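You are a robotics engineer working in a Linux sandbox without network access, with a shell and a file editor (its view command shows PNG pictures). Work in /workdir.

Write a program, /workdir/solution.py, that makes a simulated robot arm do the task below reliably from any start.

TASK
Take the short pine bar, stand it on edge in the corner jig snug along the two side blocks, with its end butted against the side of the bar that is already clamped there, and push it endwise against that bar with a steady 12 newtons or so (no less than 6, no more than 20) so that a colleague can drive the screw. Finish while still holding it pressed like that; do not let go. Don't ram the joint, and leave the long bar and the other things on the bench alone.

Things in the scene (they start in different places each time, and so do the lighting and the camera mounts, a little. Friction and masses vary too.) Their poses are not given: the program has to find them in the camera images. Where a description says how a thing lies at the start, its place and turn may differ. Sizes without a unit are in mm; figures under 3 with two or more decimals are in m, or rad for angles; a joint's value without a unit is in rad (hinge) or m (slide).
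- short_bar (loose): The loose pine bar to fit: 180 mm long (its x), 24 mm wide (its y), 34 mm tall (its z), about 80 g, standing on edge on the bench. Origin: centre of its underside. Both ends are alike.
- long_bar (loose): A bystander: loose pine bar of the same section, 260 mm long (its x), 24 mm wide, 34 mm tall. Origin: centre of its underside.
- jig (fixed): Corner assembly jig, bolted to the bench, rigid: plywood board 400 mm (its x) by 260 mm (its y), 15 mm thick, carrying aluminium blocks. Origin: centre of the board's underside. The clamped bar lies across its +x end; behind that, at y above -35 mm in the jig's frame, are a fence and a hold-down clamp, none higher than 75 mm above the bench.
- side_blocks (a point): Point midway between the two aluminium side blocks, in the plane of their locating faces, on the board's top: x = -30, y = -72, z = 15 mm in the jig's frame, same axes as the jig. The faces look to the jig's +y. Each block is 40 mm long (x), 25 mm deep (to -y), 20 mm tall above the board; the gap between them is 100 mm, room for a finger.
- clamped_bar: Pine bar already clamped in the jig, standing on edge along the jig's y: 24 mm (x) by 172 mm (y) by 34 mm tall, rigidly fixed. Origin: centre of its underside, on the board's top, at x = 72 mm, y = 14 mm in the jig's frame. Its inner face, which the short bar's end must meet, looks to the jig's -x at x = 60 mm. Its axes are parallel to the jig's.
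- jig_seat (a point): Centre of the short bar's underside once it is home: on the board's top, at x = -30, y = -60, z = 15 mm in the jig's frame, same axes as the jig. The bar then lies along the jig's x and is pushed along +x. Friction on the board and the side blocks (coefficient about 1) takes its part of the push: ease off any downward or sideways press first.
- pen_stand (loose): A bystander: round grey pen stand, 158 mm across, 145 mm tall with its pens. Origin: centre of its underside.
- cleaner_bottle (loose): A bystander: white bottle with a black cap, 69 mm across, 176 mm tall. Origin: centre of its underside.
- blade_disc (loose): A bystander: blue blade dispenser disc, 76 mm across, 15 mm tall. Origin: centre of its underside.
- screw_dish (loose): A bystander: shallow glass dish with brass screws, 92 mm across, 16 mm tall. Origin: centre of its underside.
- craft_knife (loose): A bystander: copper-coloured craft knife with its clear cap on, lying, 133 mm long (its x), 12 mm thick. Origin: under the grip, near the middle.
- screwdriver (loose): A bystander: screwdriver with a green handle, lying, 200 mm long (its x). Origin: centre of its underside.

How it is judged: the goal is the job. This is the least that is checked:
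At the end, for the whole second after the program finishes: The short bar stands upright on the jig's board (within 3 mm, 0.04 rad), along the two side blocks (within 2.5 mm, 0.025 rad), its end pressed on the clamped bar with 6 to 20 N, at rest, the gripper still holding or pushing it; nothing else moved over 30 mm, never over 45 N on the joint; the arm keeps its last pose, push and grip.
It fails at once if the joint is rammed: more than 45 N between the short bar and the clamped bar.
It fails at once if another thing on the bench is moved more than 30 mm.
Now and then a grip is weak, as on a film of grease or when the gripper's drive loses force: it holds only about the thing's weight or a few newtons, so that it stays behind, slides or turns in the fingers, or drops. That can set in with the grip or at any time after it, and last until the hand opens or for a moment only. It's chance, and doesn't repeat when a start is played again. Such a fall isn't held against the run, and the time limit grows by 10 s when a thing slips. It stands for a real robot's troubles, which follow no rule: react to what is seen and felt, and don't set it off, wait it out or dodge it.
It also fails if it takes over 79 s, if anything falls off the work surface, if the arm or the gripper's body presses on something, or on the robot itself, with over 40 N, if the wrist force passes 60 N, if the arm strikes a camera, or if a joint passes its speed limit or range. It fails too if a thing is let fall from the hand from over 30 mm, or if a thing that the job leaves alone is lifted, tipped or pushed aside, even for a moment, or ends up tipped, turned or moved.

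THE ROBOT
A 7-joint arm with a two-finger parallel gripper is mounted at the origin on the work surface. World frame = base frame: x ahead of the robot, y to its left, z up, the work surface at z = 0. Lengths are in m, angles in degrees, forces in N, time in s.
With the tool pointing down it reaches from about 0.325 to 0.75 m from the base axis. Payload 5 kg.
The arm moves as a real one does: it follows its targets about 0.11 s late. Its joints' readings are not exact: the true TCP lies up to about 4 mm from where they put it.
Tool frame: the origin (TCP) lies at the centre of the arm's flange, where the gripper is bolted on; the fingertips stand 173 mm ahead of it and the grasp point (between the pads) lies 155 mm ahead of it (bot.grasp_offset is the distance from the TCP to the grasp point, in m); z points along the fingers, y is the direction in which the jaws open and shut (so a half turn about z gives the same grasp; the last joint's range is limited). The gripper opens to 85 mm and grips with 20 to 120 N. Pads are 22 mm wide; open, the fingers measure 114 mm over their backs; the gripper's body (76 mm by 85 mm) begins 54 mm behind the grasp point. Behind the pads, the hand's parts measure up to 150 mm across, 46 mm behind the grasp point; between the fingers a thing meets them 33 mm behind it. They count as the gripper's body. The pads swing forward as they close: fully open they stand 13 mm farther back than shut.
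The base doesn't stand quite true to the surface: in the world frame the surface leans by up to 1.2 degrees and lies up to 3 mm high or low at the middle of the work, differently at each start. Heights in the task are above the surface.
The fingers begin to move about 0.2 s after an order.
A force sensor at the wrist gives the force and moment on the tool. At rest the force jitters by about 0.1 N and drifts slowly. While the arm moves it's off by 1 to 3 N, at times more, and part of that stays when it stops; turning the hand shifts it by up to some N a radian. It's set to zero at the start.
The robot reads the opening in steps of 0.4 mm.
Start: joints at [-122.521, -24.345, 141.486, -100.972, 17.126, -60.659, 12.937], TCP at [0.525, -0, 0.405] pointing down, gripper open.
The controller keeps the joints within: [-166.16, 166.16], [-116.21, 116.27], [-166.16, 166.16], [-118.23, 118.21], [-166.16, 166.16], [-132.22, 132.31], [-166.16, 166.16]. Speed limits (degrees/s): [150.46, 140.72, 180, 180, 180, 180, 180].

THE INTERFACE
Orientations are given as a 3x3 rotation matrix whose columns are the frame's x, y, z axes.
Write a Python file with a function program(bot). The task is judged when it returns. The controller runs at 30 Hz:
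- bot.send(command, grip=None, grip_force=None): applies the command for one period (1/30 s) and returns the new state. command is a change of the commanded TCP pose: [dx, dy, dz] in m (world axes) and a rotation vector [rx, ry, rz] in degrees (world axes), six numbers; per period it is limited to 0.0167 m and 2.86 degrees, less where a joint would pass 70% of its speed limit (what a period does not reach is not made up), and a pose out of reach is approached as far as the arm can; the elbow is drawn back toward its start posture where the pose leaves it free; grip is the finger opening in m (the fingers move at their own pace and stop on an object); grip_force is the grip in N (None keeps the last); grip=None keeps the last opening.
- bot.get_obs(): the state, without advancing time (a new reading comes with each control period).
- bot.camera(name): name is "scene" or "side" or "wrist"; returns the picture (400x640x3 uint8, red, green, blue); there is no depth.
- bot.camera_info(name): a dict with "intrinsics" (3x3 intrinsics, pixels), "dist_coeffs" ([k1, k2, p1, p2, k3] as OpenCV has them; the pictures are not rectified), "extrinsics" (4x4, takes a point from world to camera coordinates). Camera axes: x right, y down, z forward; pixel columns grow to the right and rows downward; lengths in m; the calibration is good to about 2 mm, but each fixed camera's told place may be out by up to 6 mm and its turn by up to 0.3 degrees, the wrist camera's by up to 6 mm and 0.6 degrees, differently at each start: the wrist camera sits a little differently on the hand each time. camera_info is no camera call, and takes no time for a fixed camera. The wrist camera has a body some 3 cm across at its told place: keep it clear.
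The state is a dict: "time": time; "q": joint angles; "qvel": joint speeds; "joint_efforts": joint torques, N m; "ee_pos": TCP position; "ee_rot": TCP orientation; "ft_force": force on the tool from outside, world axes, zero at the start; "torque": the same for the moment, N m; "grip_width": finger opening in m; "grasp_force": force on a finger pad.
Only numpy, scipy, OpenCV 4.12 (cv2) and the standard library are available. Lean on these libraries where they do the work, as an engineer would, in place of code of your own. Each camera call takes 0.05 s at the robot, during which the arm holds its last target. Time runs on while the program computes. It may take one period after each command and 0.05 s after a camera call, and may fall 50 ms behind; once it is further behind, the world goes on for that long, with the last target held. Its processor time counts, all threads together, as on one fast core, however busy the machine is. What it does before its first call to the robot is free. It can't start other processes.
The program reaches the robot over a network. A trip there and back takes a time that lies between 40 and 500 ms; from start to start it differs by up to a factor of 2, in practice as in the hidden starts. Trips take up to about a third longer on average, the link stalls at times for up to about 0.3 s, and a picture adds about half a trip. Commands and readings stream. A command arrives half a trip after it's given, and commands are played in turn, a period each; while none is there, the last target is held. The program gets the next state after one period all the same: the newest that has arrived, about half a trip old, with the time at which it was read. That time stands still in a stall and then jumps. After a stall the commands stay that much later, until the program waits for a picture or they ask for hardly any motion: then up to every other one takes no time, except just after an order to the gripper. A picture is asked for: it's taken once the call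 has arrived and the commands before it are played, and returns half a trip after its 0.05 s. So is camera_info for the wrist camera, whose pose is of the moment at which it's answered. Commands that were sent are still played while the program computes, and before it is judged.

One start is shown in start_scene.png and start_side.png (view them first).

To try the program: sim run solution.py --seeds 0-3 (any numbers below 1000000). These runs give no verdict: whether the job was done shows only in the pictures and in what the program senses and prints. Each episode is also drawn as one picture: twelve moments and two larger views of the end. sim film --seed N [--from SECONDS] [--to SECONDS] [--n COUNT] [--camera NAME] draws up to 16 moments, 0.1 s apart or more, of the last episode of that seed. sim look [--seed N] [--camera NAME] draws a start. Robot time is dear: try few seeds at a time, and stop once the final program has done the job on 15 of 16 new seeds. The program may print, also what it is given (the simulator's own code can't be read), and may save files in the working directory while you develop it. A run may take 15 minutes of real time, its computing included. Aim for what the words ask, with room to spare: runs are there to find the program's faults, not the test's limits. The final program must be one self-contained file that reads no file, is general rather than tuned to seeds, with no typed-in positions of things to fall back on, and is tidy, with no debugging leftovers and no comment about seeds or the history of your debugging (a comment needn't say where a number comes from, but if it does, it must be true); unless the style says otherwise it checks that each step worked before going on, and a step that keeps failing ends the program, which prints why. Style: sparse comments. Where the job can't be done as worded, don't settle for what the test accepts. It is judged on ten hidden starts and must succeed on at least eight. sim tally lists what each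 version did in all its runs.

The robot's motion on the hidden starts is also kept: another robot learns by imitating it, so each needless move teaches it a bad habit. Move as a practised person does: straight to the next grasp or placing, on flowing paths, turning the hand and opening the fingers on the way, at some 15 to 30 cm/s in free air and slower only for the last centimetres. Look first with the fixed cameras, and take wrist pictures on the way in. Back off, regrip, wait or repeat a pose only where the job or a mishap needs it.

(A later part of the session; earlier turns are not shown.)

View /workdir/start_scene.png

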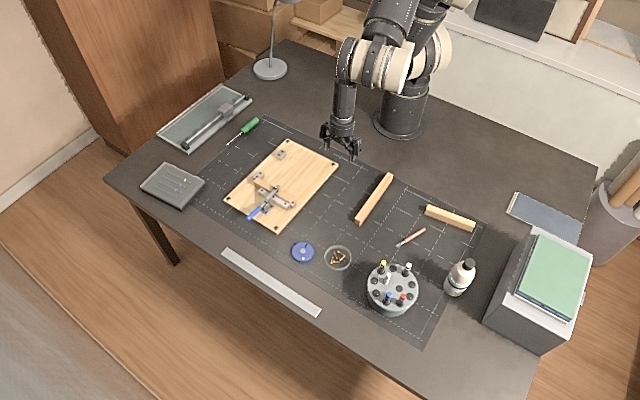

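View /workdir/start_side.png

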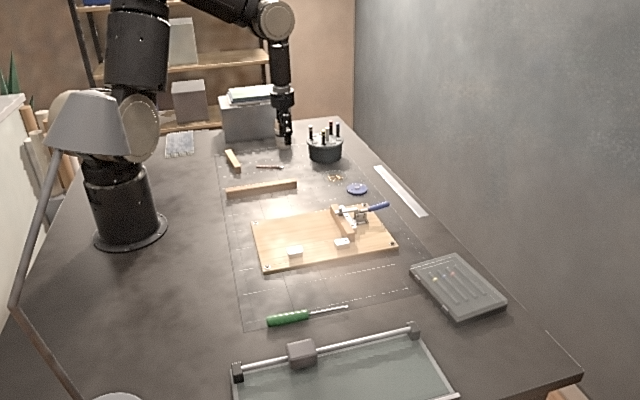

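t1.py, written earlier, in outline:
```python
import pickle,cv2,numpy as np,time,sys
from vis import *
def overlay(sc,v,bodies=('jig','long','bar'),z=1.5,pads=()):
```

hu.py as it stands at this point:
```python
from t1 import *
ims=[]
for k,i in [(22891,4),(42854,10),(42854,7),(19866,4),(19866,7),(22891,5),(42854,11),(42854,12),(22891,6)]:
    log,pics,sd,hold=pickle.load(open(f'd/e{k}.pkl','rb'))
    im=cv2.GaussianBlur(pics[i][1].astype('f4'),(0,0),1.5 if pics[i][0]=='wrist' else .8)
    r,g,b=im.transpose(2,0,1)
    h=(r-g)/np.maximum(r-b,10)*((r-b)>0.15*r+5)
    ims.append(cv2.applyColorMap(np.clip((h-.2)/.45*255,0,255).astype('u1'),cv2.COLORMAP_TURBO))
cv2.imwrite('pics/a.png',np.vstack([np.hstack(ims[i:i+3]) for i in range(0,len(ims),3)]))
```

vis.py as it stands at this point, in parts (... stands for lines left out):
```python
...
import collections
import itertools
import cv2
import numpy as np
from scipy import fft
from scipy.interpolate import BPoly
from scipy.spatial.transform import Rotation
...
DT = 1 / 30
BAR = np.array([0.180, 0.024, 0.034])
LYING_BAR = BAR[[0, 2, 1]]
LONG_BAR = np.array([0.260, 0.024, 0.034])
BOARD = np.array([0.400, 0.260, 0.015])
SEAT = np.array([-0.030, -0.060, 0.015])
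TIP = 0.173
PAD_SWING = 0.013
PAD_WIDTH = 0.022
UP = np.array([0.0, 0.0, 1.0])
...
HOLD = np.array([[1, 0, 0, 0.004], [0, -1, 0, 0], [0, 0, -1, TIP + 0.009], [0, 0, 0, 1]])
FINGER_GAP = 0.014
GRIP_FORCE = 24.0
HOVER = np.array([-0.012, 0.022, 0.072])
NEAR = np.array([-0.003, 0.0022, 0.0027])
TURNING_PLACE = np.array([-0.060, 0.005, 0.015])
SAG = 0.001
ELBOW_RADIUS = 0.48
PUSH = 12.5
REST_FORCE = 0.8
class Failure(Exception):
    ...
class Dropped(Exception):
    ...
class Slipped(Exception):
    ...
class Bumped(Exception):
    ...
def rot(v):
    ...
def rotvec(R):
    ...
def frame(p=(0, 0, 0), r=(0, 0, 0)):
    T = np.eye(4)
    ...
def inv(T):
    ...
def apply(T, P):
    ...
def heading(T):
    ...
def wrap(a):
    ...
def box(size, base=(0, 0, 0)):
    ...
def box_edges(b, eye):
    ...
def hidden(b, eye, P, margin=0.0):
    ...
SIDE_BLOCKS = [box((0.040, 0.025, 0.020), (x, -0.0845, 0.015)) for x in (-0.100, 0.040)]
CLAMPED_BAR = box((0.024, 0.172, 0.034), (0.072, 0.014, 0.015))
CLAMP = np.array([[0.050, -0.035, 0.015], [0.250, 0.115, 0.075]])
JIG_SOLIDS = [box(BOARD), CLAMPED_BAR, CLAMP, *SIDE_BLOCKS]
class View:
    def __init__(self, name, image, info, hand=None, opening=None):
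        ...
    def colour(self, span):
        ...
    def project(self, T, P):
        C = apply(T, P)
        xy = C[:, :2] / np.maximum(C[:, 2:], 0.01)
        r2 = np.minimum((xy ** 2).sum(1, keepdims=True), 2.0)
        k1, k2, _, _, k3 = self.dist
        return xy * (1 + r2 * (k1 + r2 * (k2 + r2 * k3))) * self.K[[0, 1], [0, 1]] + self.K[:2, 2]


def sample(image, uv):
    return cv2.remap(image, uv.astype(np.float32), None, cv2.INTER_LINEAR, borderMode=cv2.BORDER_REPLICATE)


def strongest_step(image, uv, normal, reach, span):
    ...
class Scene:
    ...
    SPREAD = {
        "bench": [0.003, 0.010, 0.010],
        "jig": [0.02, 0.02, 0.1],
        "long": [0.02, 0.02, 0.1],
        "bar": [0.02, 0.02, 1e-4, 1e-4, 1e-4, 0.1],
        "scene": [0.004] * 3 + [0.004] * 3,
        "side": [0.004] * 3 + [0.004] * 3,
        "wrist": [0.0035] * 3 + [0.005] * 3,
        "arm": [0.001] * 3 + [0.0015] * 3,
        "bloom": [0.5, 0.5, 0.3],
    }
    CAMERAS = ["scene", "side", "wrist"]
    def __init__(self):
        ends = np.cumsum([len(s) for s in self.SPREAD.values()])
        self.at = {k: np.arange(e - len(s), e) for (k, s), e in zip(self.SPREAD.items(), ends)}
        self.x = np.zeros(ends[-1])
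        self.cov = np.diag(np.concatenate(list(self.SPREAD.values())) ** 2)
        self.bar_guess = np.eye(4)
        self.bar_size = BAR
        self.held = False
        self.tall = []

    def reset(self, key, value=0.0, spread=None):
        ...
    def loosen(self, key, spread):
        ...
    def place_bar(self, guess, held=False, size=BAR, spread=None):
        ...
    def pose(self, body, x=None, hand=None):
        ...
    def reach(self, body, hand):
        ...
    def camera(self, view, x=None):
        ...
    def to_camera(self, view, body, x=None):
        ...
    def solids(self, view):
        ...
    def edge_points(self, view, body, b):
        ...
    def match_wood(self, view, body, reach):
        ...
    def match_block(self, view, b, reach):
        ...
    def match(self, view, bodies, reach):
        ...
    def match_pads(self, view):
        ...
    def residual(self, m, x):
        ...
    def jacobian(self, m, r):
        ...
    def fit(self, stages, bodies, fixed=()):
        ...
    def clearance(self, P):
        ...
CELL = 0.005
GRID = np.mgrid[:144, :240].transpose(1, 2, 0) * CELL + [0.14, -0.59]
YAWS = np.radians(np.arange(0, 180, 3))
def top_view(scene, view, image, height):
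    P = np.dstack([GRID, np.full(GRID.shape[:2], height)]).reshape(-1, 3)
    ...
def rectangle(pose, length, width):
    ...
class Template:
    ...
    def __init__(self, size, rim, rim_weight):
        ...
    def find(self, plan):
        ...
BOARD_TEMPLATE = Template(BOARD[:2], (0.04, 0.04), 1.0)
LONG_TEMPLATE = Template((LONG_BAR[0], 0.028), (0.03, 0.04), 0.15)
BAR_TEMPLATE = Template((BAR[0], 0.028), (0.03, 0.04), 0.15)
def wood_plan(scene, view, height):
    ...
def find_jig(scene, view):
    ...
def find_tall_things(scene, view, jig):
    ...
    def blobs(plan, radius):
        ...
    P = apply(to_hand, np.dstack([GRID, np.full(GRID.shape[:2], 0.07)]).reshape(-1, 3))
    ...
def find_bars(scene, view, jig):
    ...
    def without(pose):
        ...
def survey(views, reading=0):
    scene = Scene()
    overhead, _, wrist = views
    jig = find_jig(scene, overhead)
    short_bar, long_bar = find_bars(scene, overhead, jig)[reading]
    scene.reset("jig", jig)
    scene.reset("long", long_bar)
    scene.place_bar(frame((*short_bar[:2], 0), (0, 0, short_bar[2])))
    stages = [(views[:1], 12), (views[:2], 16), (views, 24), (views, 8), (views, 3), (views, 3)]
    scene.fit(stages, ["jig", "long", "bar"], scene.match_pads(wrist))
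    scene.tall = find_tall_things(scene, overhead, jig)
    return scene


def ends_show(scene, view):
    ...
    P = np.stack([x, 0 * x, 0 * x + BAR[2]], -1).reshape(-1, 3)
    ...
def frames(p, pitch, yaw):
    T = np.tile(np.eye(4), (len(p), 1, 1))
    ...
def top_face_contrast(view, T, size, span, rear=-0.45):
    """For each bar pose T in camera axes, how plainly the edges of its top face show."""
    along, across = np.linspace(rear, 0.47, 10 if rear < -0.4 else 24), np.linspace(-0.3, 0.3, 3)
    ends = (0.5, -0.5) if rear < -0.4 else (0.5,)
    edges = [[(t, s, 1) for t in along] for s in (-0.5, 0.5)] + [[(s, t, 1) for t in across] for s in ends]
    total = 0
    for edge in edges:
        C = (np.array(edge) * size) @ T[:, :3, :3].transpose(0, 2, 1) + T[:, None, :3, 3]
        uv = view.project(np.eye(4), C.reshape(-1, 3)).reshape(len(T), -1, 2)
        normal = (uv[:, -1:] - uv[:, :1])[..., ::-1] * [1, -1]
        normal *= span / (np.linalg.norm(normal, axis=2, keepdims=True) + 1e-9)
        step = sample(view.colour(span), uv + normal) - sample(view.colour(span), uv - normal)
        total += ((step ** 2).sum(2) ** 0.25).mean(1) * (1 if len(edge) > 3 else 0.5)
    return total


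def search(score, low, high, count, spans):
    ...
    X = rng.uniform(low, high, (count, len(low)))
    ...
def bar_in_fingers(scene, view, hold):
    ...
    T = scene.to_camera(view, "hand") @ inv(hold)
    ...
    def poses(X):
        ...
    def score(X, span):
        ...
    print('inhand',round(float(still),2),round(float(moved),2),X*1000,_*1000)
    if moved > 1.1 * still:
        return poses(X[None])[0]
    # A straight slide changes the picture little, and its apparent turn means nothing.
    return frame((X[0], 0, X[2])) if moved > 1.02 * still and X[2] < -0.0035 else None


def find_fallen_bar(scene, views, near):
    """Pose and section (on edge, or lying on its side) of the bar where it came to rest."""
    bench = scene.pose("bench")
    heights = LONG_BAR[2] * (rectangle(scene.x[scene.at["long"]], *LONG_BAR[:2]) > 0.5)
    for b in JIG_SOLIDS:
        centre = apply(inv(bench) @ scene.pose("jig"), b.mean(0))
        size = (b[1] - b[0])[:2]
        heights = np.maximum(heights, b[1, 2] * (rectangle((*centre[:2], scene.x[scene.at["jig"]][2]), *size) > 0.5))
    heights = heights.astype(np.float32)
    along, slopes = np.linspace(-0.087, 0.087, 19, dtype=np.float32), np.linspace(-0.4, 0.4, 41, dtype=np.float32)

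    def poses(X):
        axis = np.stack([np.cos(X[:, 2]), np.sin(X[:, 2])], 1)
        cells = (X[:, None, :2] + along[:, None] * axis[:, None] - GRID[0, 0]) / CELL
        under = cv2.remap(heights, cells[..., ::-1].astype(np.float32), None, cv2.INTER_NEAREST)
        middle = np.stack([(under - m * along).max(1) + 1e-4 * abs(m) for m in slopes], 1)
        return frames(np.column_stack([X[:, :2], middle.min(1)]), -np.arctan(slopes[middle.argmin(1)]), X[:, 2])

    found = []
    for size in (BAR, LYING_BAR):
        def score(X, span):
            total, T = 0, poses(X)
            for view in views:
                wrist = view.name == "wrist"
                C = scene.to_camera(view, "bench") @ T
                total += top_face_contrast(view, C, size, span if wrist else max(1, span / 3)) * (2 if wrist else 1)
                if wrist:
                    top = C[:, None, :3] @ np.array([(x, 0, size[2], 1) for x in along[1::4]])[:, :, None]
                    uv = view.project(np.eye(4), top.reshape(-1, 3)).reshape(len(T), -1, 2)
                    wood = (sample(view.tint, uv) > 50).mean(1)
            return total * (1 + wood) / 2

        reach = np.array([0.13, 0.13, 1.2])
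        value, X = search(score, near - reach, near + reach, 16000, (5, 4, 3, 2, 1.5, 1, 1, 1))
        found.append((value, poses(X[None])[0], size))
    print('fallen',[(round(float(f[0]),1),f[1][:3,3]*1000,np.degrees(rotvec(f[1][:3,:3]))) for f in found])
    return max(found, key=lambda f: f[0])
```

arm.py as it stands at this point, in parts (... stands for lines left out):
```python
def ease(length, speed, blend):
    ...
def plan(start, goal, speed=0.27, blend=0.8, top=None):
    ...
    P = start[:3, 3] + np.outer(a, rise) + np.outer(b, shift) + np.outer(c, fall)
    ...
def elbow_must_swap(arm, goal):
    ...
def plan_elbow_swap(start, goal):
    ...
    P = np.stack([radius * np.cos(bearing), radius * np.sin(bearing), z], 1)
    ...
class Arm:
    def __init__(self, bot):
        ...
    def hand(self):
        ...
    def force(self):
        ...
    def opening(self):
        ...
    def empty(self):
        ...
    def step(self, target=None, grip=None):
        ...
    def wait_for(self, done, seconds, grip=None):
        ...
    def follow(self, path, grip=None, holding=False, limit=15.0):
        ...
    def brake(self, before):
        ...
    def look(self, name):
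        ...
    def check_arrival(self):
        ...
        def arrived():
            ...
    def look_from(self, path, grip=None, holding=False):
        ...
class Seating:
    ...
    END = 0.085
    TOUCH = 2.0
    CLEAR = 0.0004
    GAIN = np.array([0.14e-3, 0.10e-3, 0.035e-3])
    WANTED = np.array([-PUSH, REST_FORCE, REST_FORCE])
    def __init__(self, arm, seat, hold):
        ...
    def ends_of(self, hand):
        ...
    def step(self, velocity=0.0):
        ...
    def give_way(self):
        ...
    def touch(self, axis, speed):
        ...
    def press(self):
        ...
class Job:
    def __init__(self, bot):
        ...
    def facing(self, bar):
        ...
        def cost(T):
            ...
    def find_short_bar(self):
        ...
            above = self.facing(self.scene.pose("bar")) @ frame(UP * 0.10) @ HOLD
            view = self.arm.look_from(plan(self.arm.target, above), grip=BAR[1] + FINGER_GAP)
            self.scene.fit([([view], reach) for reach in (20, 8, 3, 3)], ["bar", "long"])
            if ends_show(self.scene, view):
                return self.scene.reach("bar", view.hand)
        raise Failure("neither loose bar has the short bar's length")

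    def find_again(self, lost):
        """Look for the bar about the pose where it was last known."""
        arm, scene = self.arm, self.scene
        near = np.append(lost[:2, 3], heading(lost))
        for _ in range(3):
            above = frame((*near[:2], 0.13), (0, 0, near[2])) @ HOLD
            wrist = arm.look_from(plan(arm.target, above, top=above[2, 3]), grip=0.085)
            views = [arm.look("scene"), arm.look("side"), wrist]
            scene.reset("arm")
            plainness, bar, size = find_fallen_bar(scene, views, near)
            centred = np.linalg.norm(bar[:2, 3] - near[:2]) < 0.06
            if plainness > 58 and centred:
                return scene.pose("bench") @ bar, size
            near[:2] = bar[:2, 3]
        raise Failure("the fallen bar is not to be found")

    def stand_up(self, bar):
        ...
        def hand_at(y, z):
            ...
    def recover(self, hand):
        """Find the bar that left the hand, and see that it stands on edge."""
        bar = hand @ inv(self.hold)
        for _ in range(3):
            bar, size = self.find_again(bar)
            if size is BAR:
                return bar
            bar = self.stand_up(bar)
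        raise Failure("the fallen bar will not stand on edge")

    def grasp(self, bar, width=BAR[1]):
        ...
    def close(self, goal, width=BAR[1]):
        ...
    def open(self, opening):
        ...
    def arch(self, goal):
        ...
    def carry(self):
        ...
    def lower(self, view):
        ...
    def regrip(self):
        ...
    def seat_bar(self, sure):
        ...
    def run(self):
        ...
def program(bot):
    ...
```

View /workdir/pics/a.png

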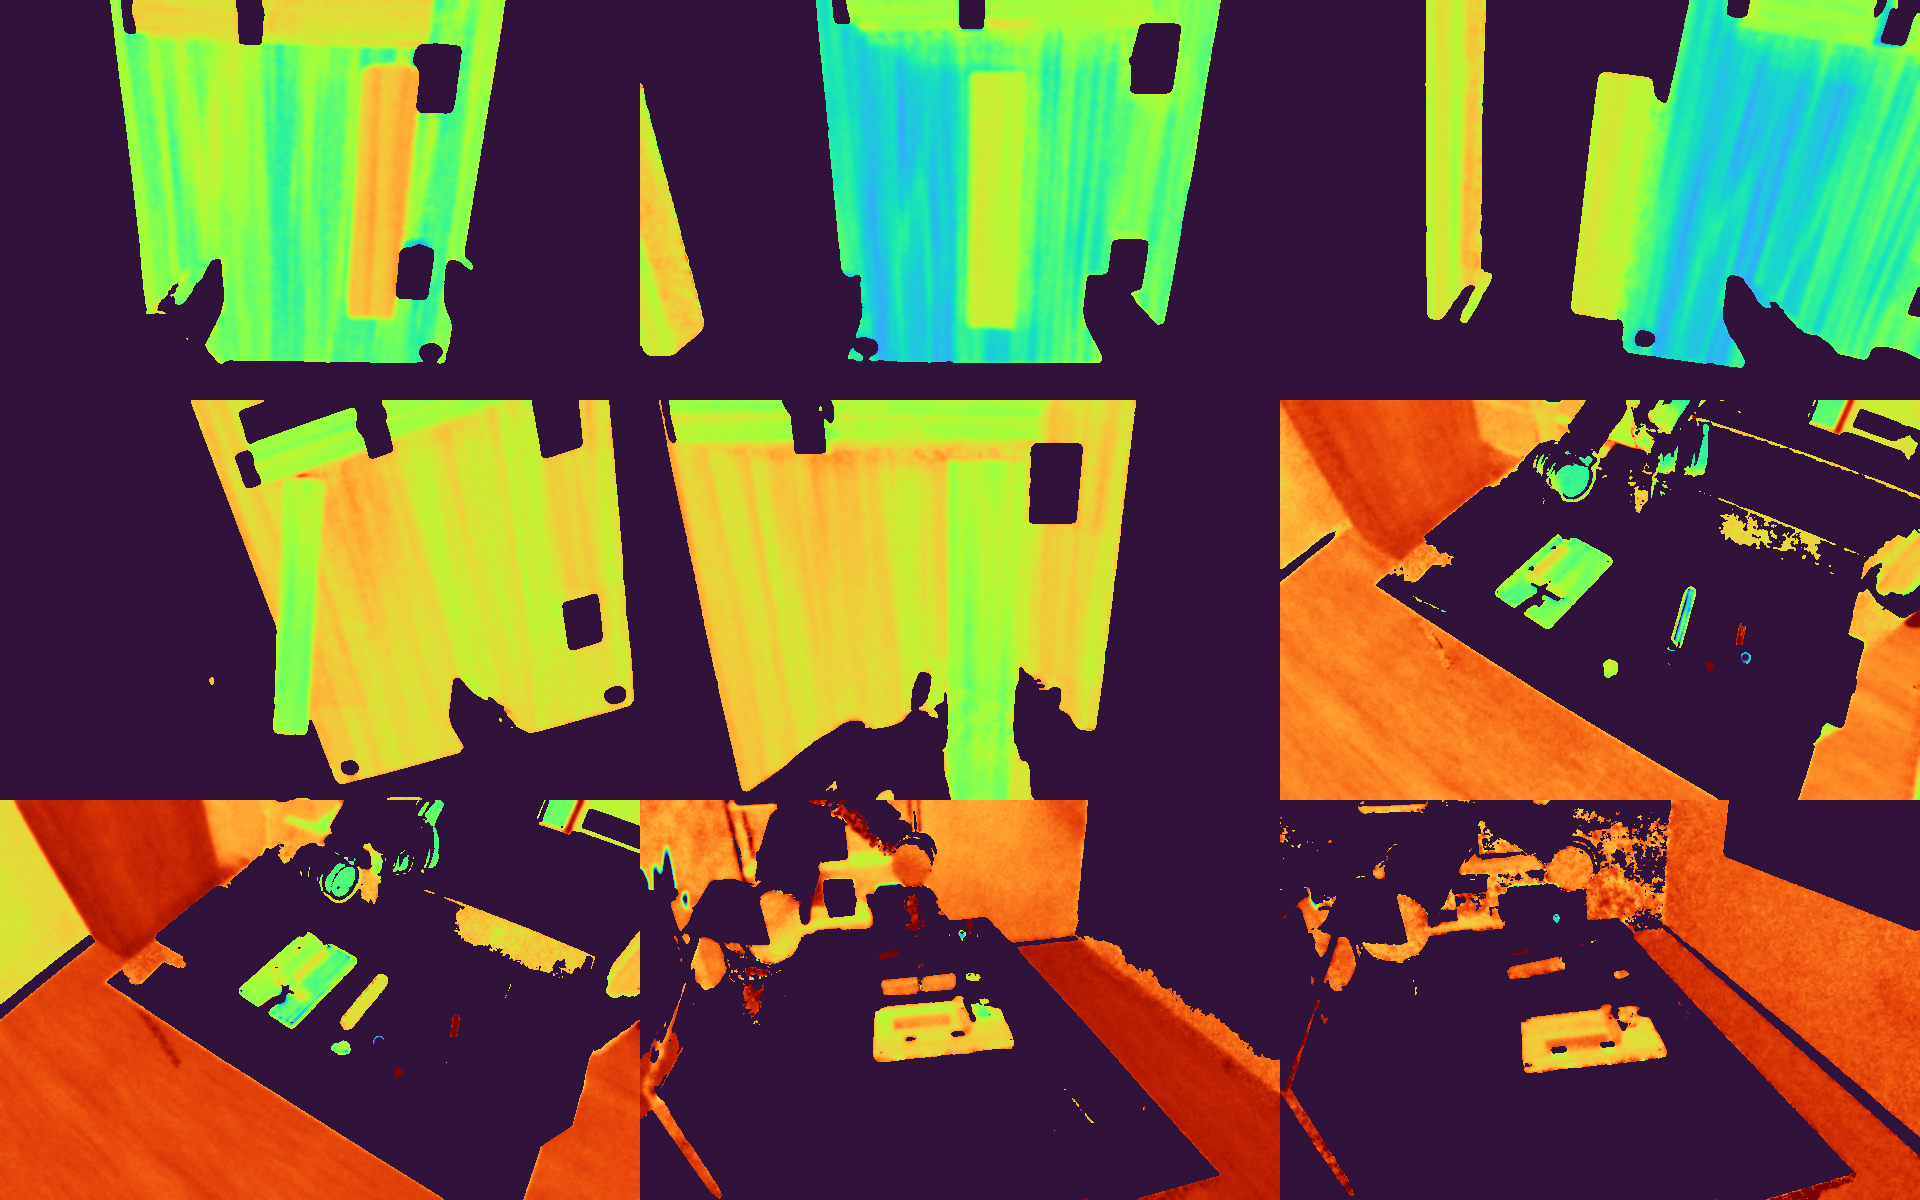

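```bash
cd /workdir; cat > hu.py <<'E'
from t1 import *
ims=[]
for k,i in [(22891,5),(42854,11),(19866,5),(22891,6),(42854,12),(19866,6)]:
    log,pics,sd,hold=pickle.load(open(f'd/e{k}.pkl','rb'))
    a=View(*pics[i][:5]);b=View(*pics[Scene.CAMERAS.index(a.name)][:5])
    d=np.linalg.norm(a.colour(1.5)-b.colour(1.5),axis=2)
    print(np.median(d),np.median(a.red/(b.red+1)))
    ims.append(cv2.resize(cv2.applyColorMap(np.clip(d*8,0,255).astype('u1'),cv2.COLORMAP_TURBO)[100:300,170:490],None,fx=2,fy=2))
cv2.imwrite('pics/a.png',np.vstack([np.hstack(ims[i:i+3]) for i in range(0,len(ims),3)]))
E
python hu.py
```

View /workdir/pics/a.png

```text
1.4014078 1.0
0.84022474 0.9950739
1.0548229 0.995671
1.3304291 0.99065423
1.6714485 1.0
3.623787 1.0176991
```

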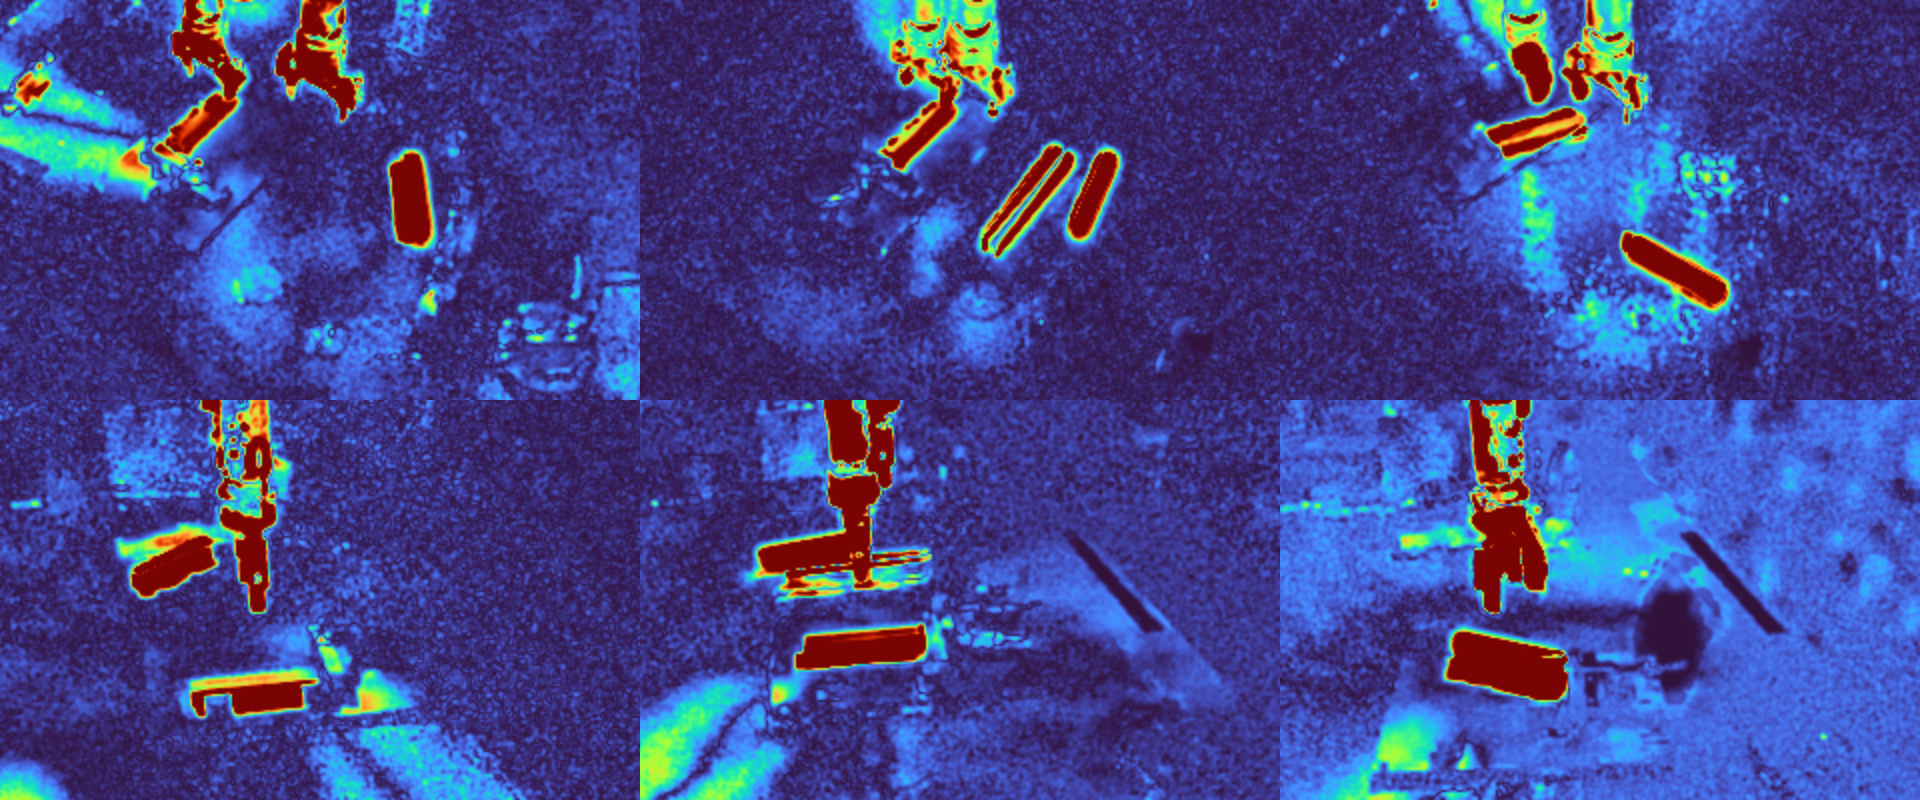

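```bash
cd /workdir; python - <<'E'
s=open('vis.py').read()
i=s.index('def find_fallen_bar')
new='''def new_wood(scene, view, before, first_place):
    """Near 1 where the picture shows wood that was not there at the start, or the short bar where it first stood."""
    change = np.minimum(np.linalg.norm(view.colour(1) - before.colour(1), axis=2) / 20, 1)
    corners = list(itertools.product(*box(BAR).T))
    outline = cv2.convexHull(view.project(scene.to_camera(view, "bench") @ first_place, corners).round().astype(np.int32))
    return cv2.fillConvexPoly(change, outline, 1.0) * (view.tint > 50)


def resting_poses(scene):
    """A function from rows of (x, y, yaw) to the poses in which the bar would rest there, on or off the jig."""
    jig, long_bar = (scene.x[scene.at[k]] for k in ("jig", "long"))
    heights = LONG_BAR[2] * (rectangle(long_bar, *LONG_BAR[:2]) > 0.5)
    for b in JIG_SOLIDS:
        centre = jig[:2] + (rot(UP * jig[2]) @ b.mean(0))[:2]
        heights = np.maximum(heights, b[1, 2] * (rectangle((*centre, jig[2]), *(b[1] - b[0])[:2]) > 0.5))
    heights = heights.astype(np.float32)
    along, slopes = np.linspace(-0.087, 0.087, 19, dtype=np.float32), np.linspace(-0.4, 0.4, 41, dtype=np.float32)

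    def poses(X):
        axis = np.stack([np.cos(X[:, 2]), np.sin(X[:, 2])], 1)
        cells = (X[:, None, :2] + along[:, None] * axis[:, None] - GRID[0, 0]) / CELL
        under = cv2.remap(heights, cells[..., ::-1].astype(np.float32), None, cv2.INTER_NEAREST)
        middle = np.stack([(under - m * along).max(1) + 1e-4 * abs(m) for m in slopes], 1)
        return frames(np.column_stack([X[:, :2], middle.min(1)]), -np.arctan(slopes[middle.argmin(1)]), X[:, 2])

    return poses


def find_fallen_bar(scene, views, start_views, near):
    """How plainly the bar shows, its pose on the bench, and its section (on edge, or lying on its side)."""
    poses = resting_poses(scene)
    wood = [new_wood(scene, view, before, scene.first_place) for view, before in zip(views[:2], start_views)]
    wood.append(np.float32(views[2].tint > 50))
    found = []
    for size in (BAR, LYING_BAR):
        spine = np.array([(x, 0, 0.7 * size[2]) for x in np.linspace(-0.08, 0.08, 7)])

        def score(X, span):
            contrast, filled, T = 0, 1, poses(X)
            for view, image in zip(views, wood):
                C = scene.to_camera(view, "bench") @ T
                filled *= sample(image, view.project_each(C, spine)).mean(1)
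                if view.name == "wrist":
                    contrast += 2 * top_face_contrast(view, C, size, span)
                else:
                    contrast += top_face_contrast(view, C, size, max(1, span / 3))
            return contrast * filled ** 0.5

        reach = np.array([0.13, 0.13, 1.2])
        plainness, X = search(score, near - reach, near + reach, 12000, (5, 4, 3, 2, 1.5, 1, 1, 1))
        found.append((plainness, poses(X[None])[0], size))
    print('fallen',[(round(float(f[0]),1),f[1][:3,3]*1000,np.degrees(rotvec(f[1][:3,:3]))) for f in found])
    return max(found, key=lambda f: f[0])
'''
s=s[:i]+new
s=s.replace('''self.K[:2, 2]

''','''self.K[:2, 2]

    def project_each(self, T, P):
        """The pixels of the same points under each of many poses."""
        C = P @ T[:, :3, :3].transpose(0, 2, 1) + T[:, None, :3, 3]
        return self.project(np.eye(4), C.reshape(-1, 3)).reshape(len(T), -1, 2)

''',1)
s=s.replace('''        C = (np.array(edge) * size) @ T[:, :3, :3].transpose(0, 2, 1) + T[:, None, :3, 3]
        uv = view.project(np.eye(4), C.reshape(-1, 3)).reshape(len(T), -1, 2)
''','''        uv = view.project_each(T, np.array(edge) * size)
''')
s=s.replace("    scene.tall = find","    scene.first_place = inv(scene.pose(\"bench\")) @ scene.pose(\"bar\")\n    scene.tall = find")
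s=s.replace("        self.tall = []","        self.first_place = None\n        self.tall = []")
open('vis.py','w').write(s)
s=open('arm.py').read()
s=s.replace("find_fallen_bar(scene, views, near)","find_fallen_bar(scene, views, self.start_views, near)")
open('arm.py','w').write(s)
E
cat > ff.py <<'E'
from t1 import *
import glob
ims=[]
for f in sorted(glob.glob('d/e*.pkl')):
    D=pickle.load(open(f,'rb'))
    if len(D)<4: continue
    log,pics,sd,hold=D
    idx=[i for i,p in enumerate(pics) if len(p)>5 and p[5]=='find_again' and p[0]=='wrist' and pics[min(i+1,len(pics)-1)][0]=='scene']
    if not idx: continue
    S=[View(*p[:5]) for p in pics[:3]]
    fp=survey(S).first_place
    for i in idx[:4]:
        sc=Scene();sc.__dict__.update(sd);sc.first_place=fp;sc.reset('arm')
        V=[View(*pics[j][:5]) for j in (i+1,i+2,i)]
        b=V[2].hand@inv(HOLD);t=time.process_time();print(f,i,end=' ')
        p,T,size=find_fallen_bar(sc,V,S,np.append(b[:2,3],heading(b)));print('     t',time.process_time()-t)
        sc.place_bar(T,size=size)
        ims.append(overlay(sc,V[2],('bar',),z=.75))
while len(ims)%4: ims.append(ims[0]*0)
cv2.imwrite('pics/a.png',np.vstack([np.hstack(ims[i:i+4]) for i in range(0,len(ims),4)]))
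E
python ff.py
```

View /workdir/pics/a.png

```text
d/e1419.pkl 4 fallen [(62.2, array([504.9, -35. ,   0. ]), array([  0. ,   0. , -18.8])), (61.7, array([498.7, -31.8,   0. ]), array([  0. ,   0. , -15.6]))]
     t 1.9936997700000005
d/e1419.pkl 7 fallen [(67.9, array([506.1, -29.4,   0. ]), array([  0. ,   0. , -18.9])), (104.4, array([502.2, -21.3,   0. ]), array([  0. ,   0. , -18.9]))]
     t 1.9298036850000004
d/e1419.pkl 10 fallen [(71.4, array([510.1, -18.4,   0. ]), array([  0. ,   0. , -19.3])), (105.2, array([505.6, -13.1,   0. ]), array([  0. ,   0. , -19.4]))]
     t 1.953581228
d/e1419.pkl 13 fallen [(73.1, array([513. , -10.1,   0. ]), array([  0. ,   0. , -19.4])), (106.5, array([508.4,  -4.7,   0. ]), array([  0. ,   0. , -19.4]))]
     t 1.9759357250000011
d/e16492.pkl 4 fallen [(65.9, array([445.2,  37.3,   0. ]), array([0. , 0. , 6.3])), (102.3, array([442.9,  43.3,   0. ]), array([0. , 0. , 6.3]))]
     t 1.9592648019999999
d/e16492.pkl 7 fallen [(69.4, array([444.9,  30.7,   0. ]), array([0. , 0. , 6.3])), (106.7, array([444.9,  35.9,   0. ]), array([0. , 0. , 6.2]))]
     t 1.9684314379999996
d/e16492.pkl 10 fallen [(70.1, array([446. ,  23.5,   0. ]), array([0. , 0. , 6.2])), (104.9, array([445.8,  28.6,   0. ]), array([0. , 0. , 6.1]))]
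     t 1.9688448160000007
d/e16492.pkl 13 fallen [(70.3, array([445. ,  35.3,   0. ]), array([0. , 0. , 5.9])), (107.7, array([445. ,  39.2,   0. ]), array([0. , 0. , 6.1]))]
     t 1.9909839809999994
d/e19866.pkl 4 fallen [(77.0, array([ 482.4, -172.4,   15. ]), array([  0. ,   0. , -36.7])), (54.6, array([ 485. , -156.5,   15. ]), array([  0. ,   0. , -34.7]))]
     t 1.9948154349999996
d/e22891.pkl 4 fallen [(43.0, array([ 502.5, -272.3,   15. ]), array([ 0.,  0., -4.])), (50.1, array([ 503.1, -270.2,   15. ]), array([ 0. ,  0. , -3.7]))]
     t 1.9797092890000023
d/e22891.pkl 7 fallen [(41.2, array([ 502.3, -272.5,   15. ]), array([ 0. ,  0. , -4.6])), (49.9, array([ 502.9, -269.1,   15. ]), array([ 0. ,  0. , -4.3]))]
     t 2.036702148
d/e22891.pkl 10 fallen [(42.2, array([ 503.3, -274.8,   15. ]), array([ 0. ,  0. , -3.9])), (50.6, array([ 503.9, -268.2,   15. ]), array([ 0. ,  0. , -4.4]))]
     t 2.0501433539999994
d/e22891.pkl 13 fallen [(41.2, array([ 502.3, -275. ,   15. ]), array([ 0. ,  0. , -3.5])), (51.4, array([ 503.5, -267.9,   15. ]), array([ 0. ,  0. , -4.3]))]
     t 1.9549474889999985
d/e37474.pkl 4 fallen [(65.1, array([529.3, -61.2,   0. ]), array([  0. ,   0. , -24.6])), (90.4, array([524.8, -57.6,   0. ]), array([  0. ,   0. , -24.8]))]
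     t 1.9644066410000036
d/e37474.pkl 7 fallen [(72.8, array([528.3, -64.7,   0. ]), array([  0. ,   0. , -24.8])), (106.6, array([524.9, -57.6,   0. ]), array([  0. ,   0. , -24.8]))]
     t 2.052921769000001
d/e42854.pkl 4 fallen [(70.4, array([461.1,   2.4,   0. ]), array([ 0. ,  0. , -3.5])), (95.0, array([461.5,   3.6,   0. ]), array([ 0. ,  0. , -3.5]))]
     t 1.9505227030000043
d/e42854.pkl 7 fallen [(65.5, array([460.9,  -0.1,   0. ]), array([ 0. ,  0. , -3.5])), (101.6, array([461.6,   3.8,   0. ]), array([ 0. ,  0. , -3.5]))]
     t 1.952567723999998
d/e42854.pkl 10 fallen [(45.3, array([ 464.6, -149.6,   15. ]), array([ 0.,  0., -5.])), (58.1, array([ 462.1, -145.7,   15. ]), array([ 0. ,  0. , -4.9]))]
     t 1.955255084000001
d/e42854.pkl 13 fallen [(46.4, array([ 465.1, -153.1,   15. ]), array([ 0. ,  0. , -5.2])), (53.5, array([ 460.5, -149.8,   15. ]), array([ 0. ,  0. , -3.6]))]
     t 1.9780155869999945
d/e50285.pkl 4 fallen [(60.7, array([469.9, -13.3,   0. ]), array([ 0. ,  0. , -2.4])), (92.5, array([470.5,  -9.7,   0. ]), array([ 0. ,  0. , -2.4]))]
     t 1.9469777420000014
d/e62102.pkl 4 fallen [(97.2, array([496.5, -53. ,   0. ]), array([  0. ,   0. , -21.6])), (65.0, array([499.7, -44.4,   0. ]), array([  0. ,   0. , -21.5]))]
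     t 1.90083396
d/e62102.pkl 7 fallen [(99.8, array([496.8, -52.1,   0. ]), array([  0. ,   0. , -21.4])), (64.1, array([499.6, -46.3,   0. ]), array([  0. ,   0. , -21.4]))]
     t 1.9539256219999999
```

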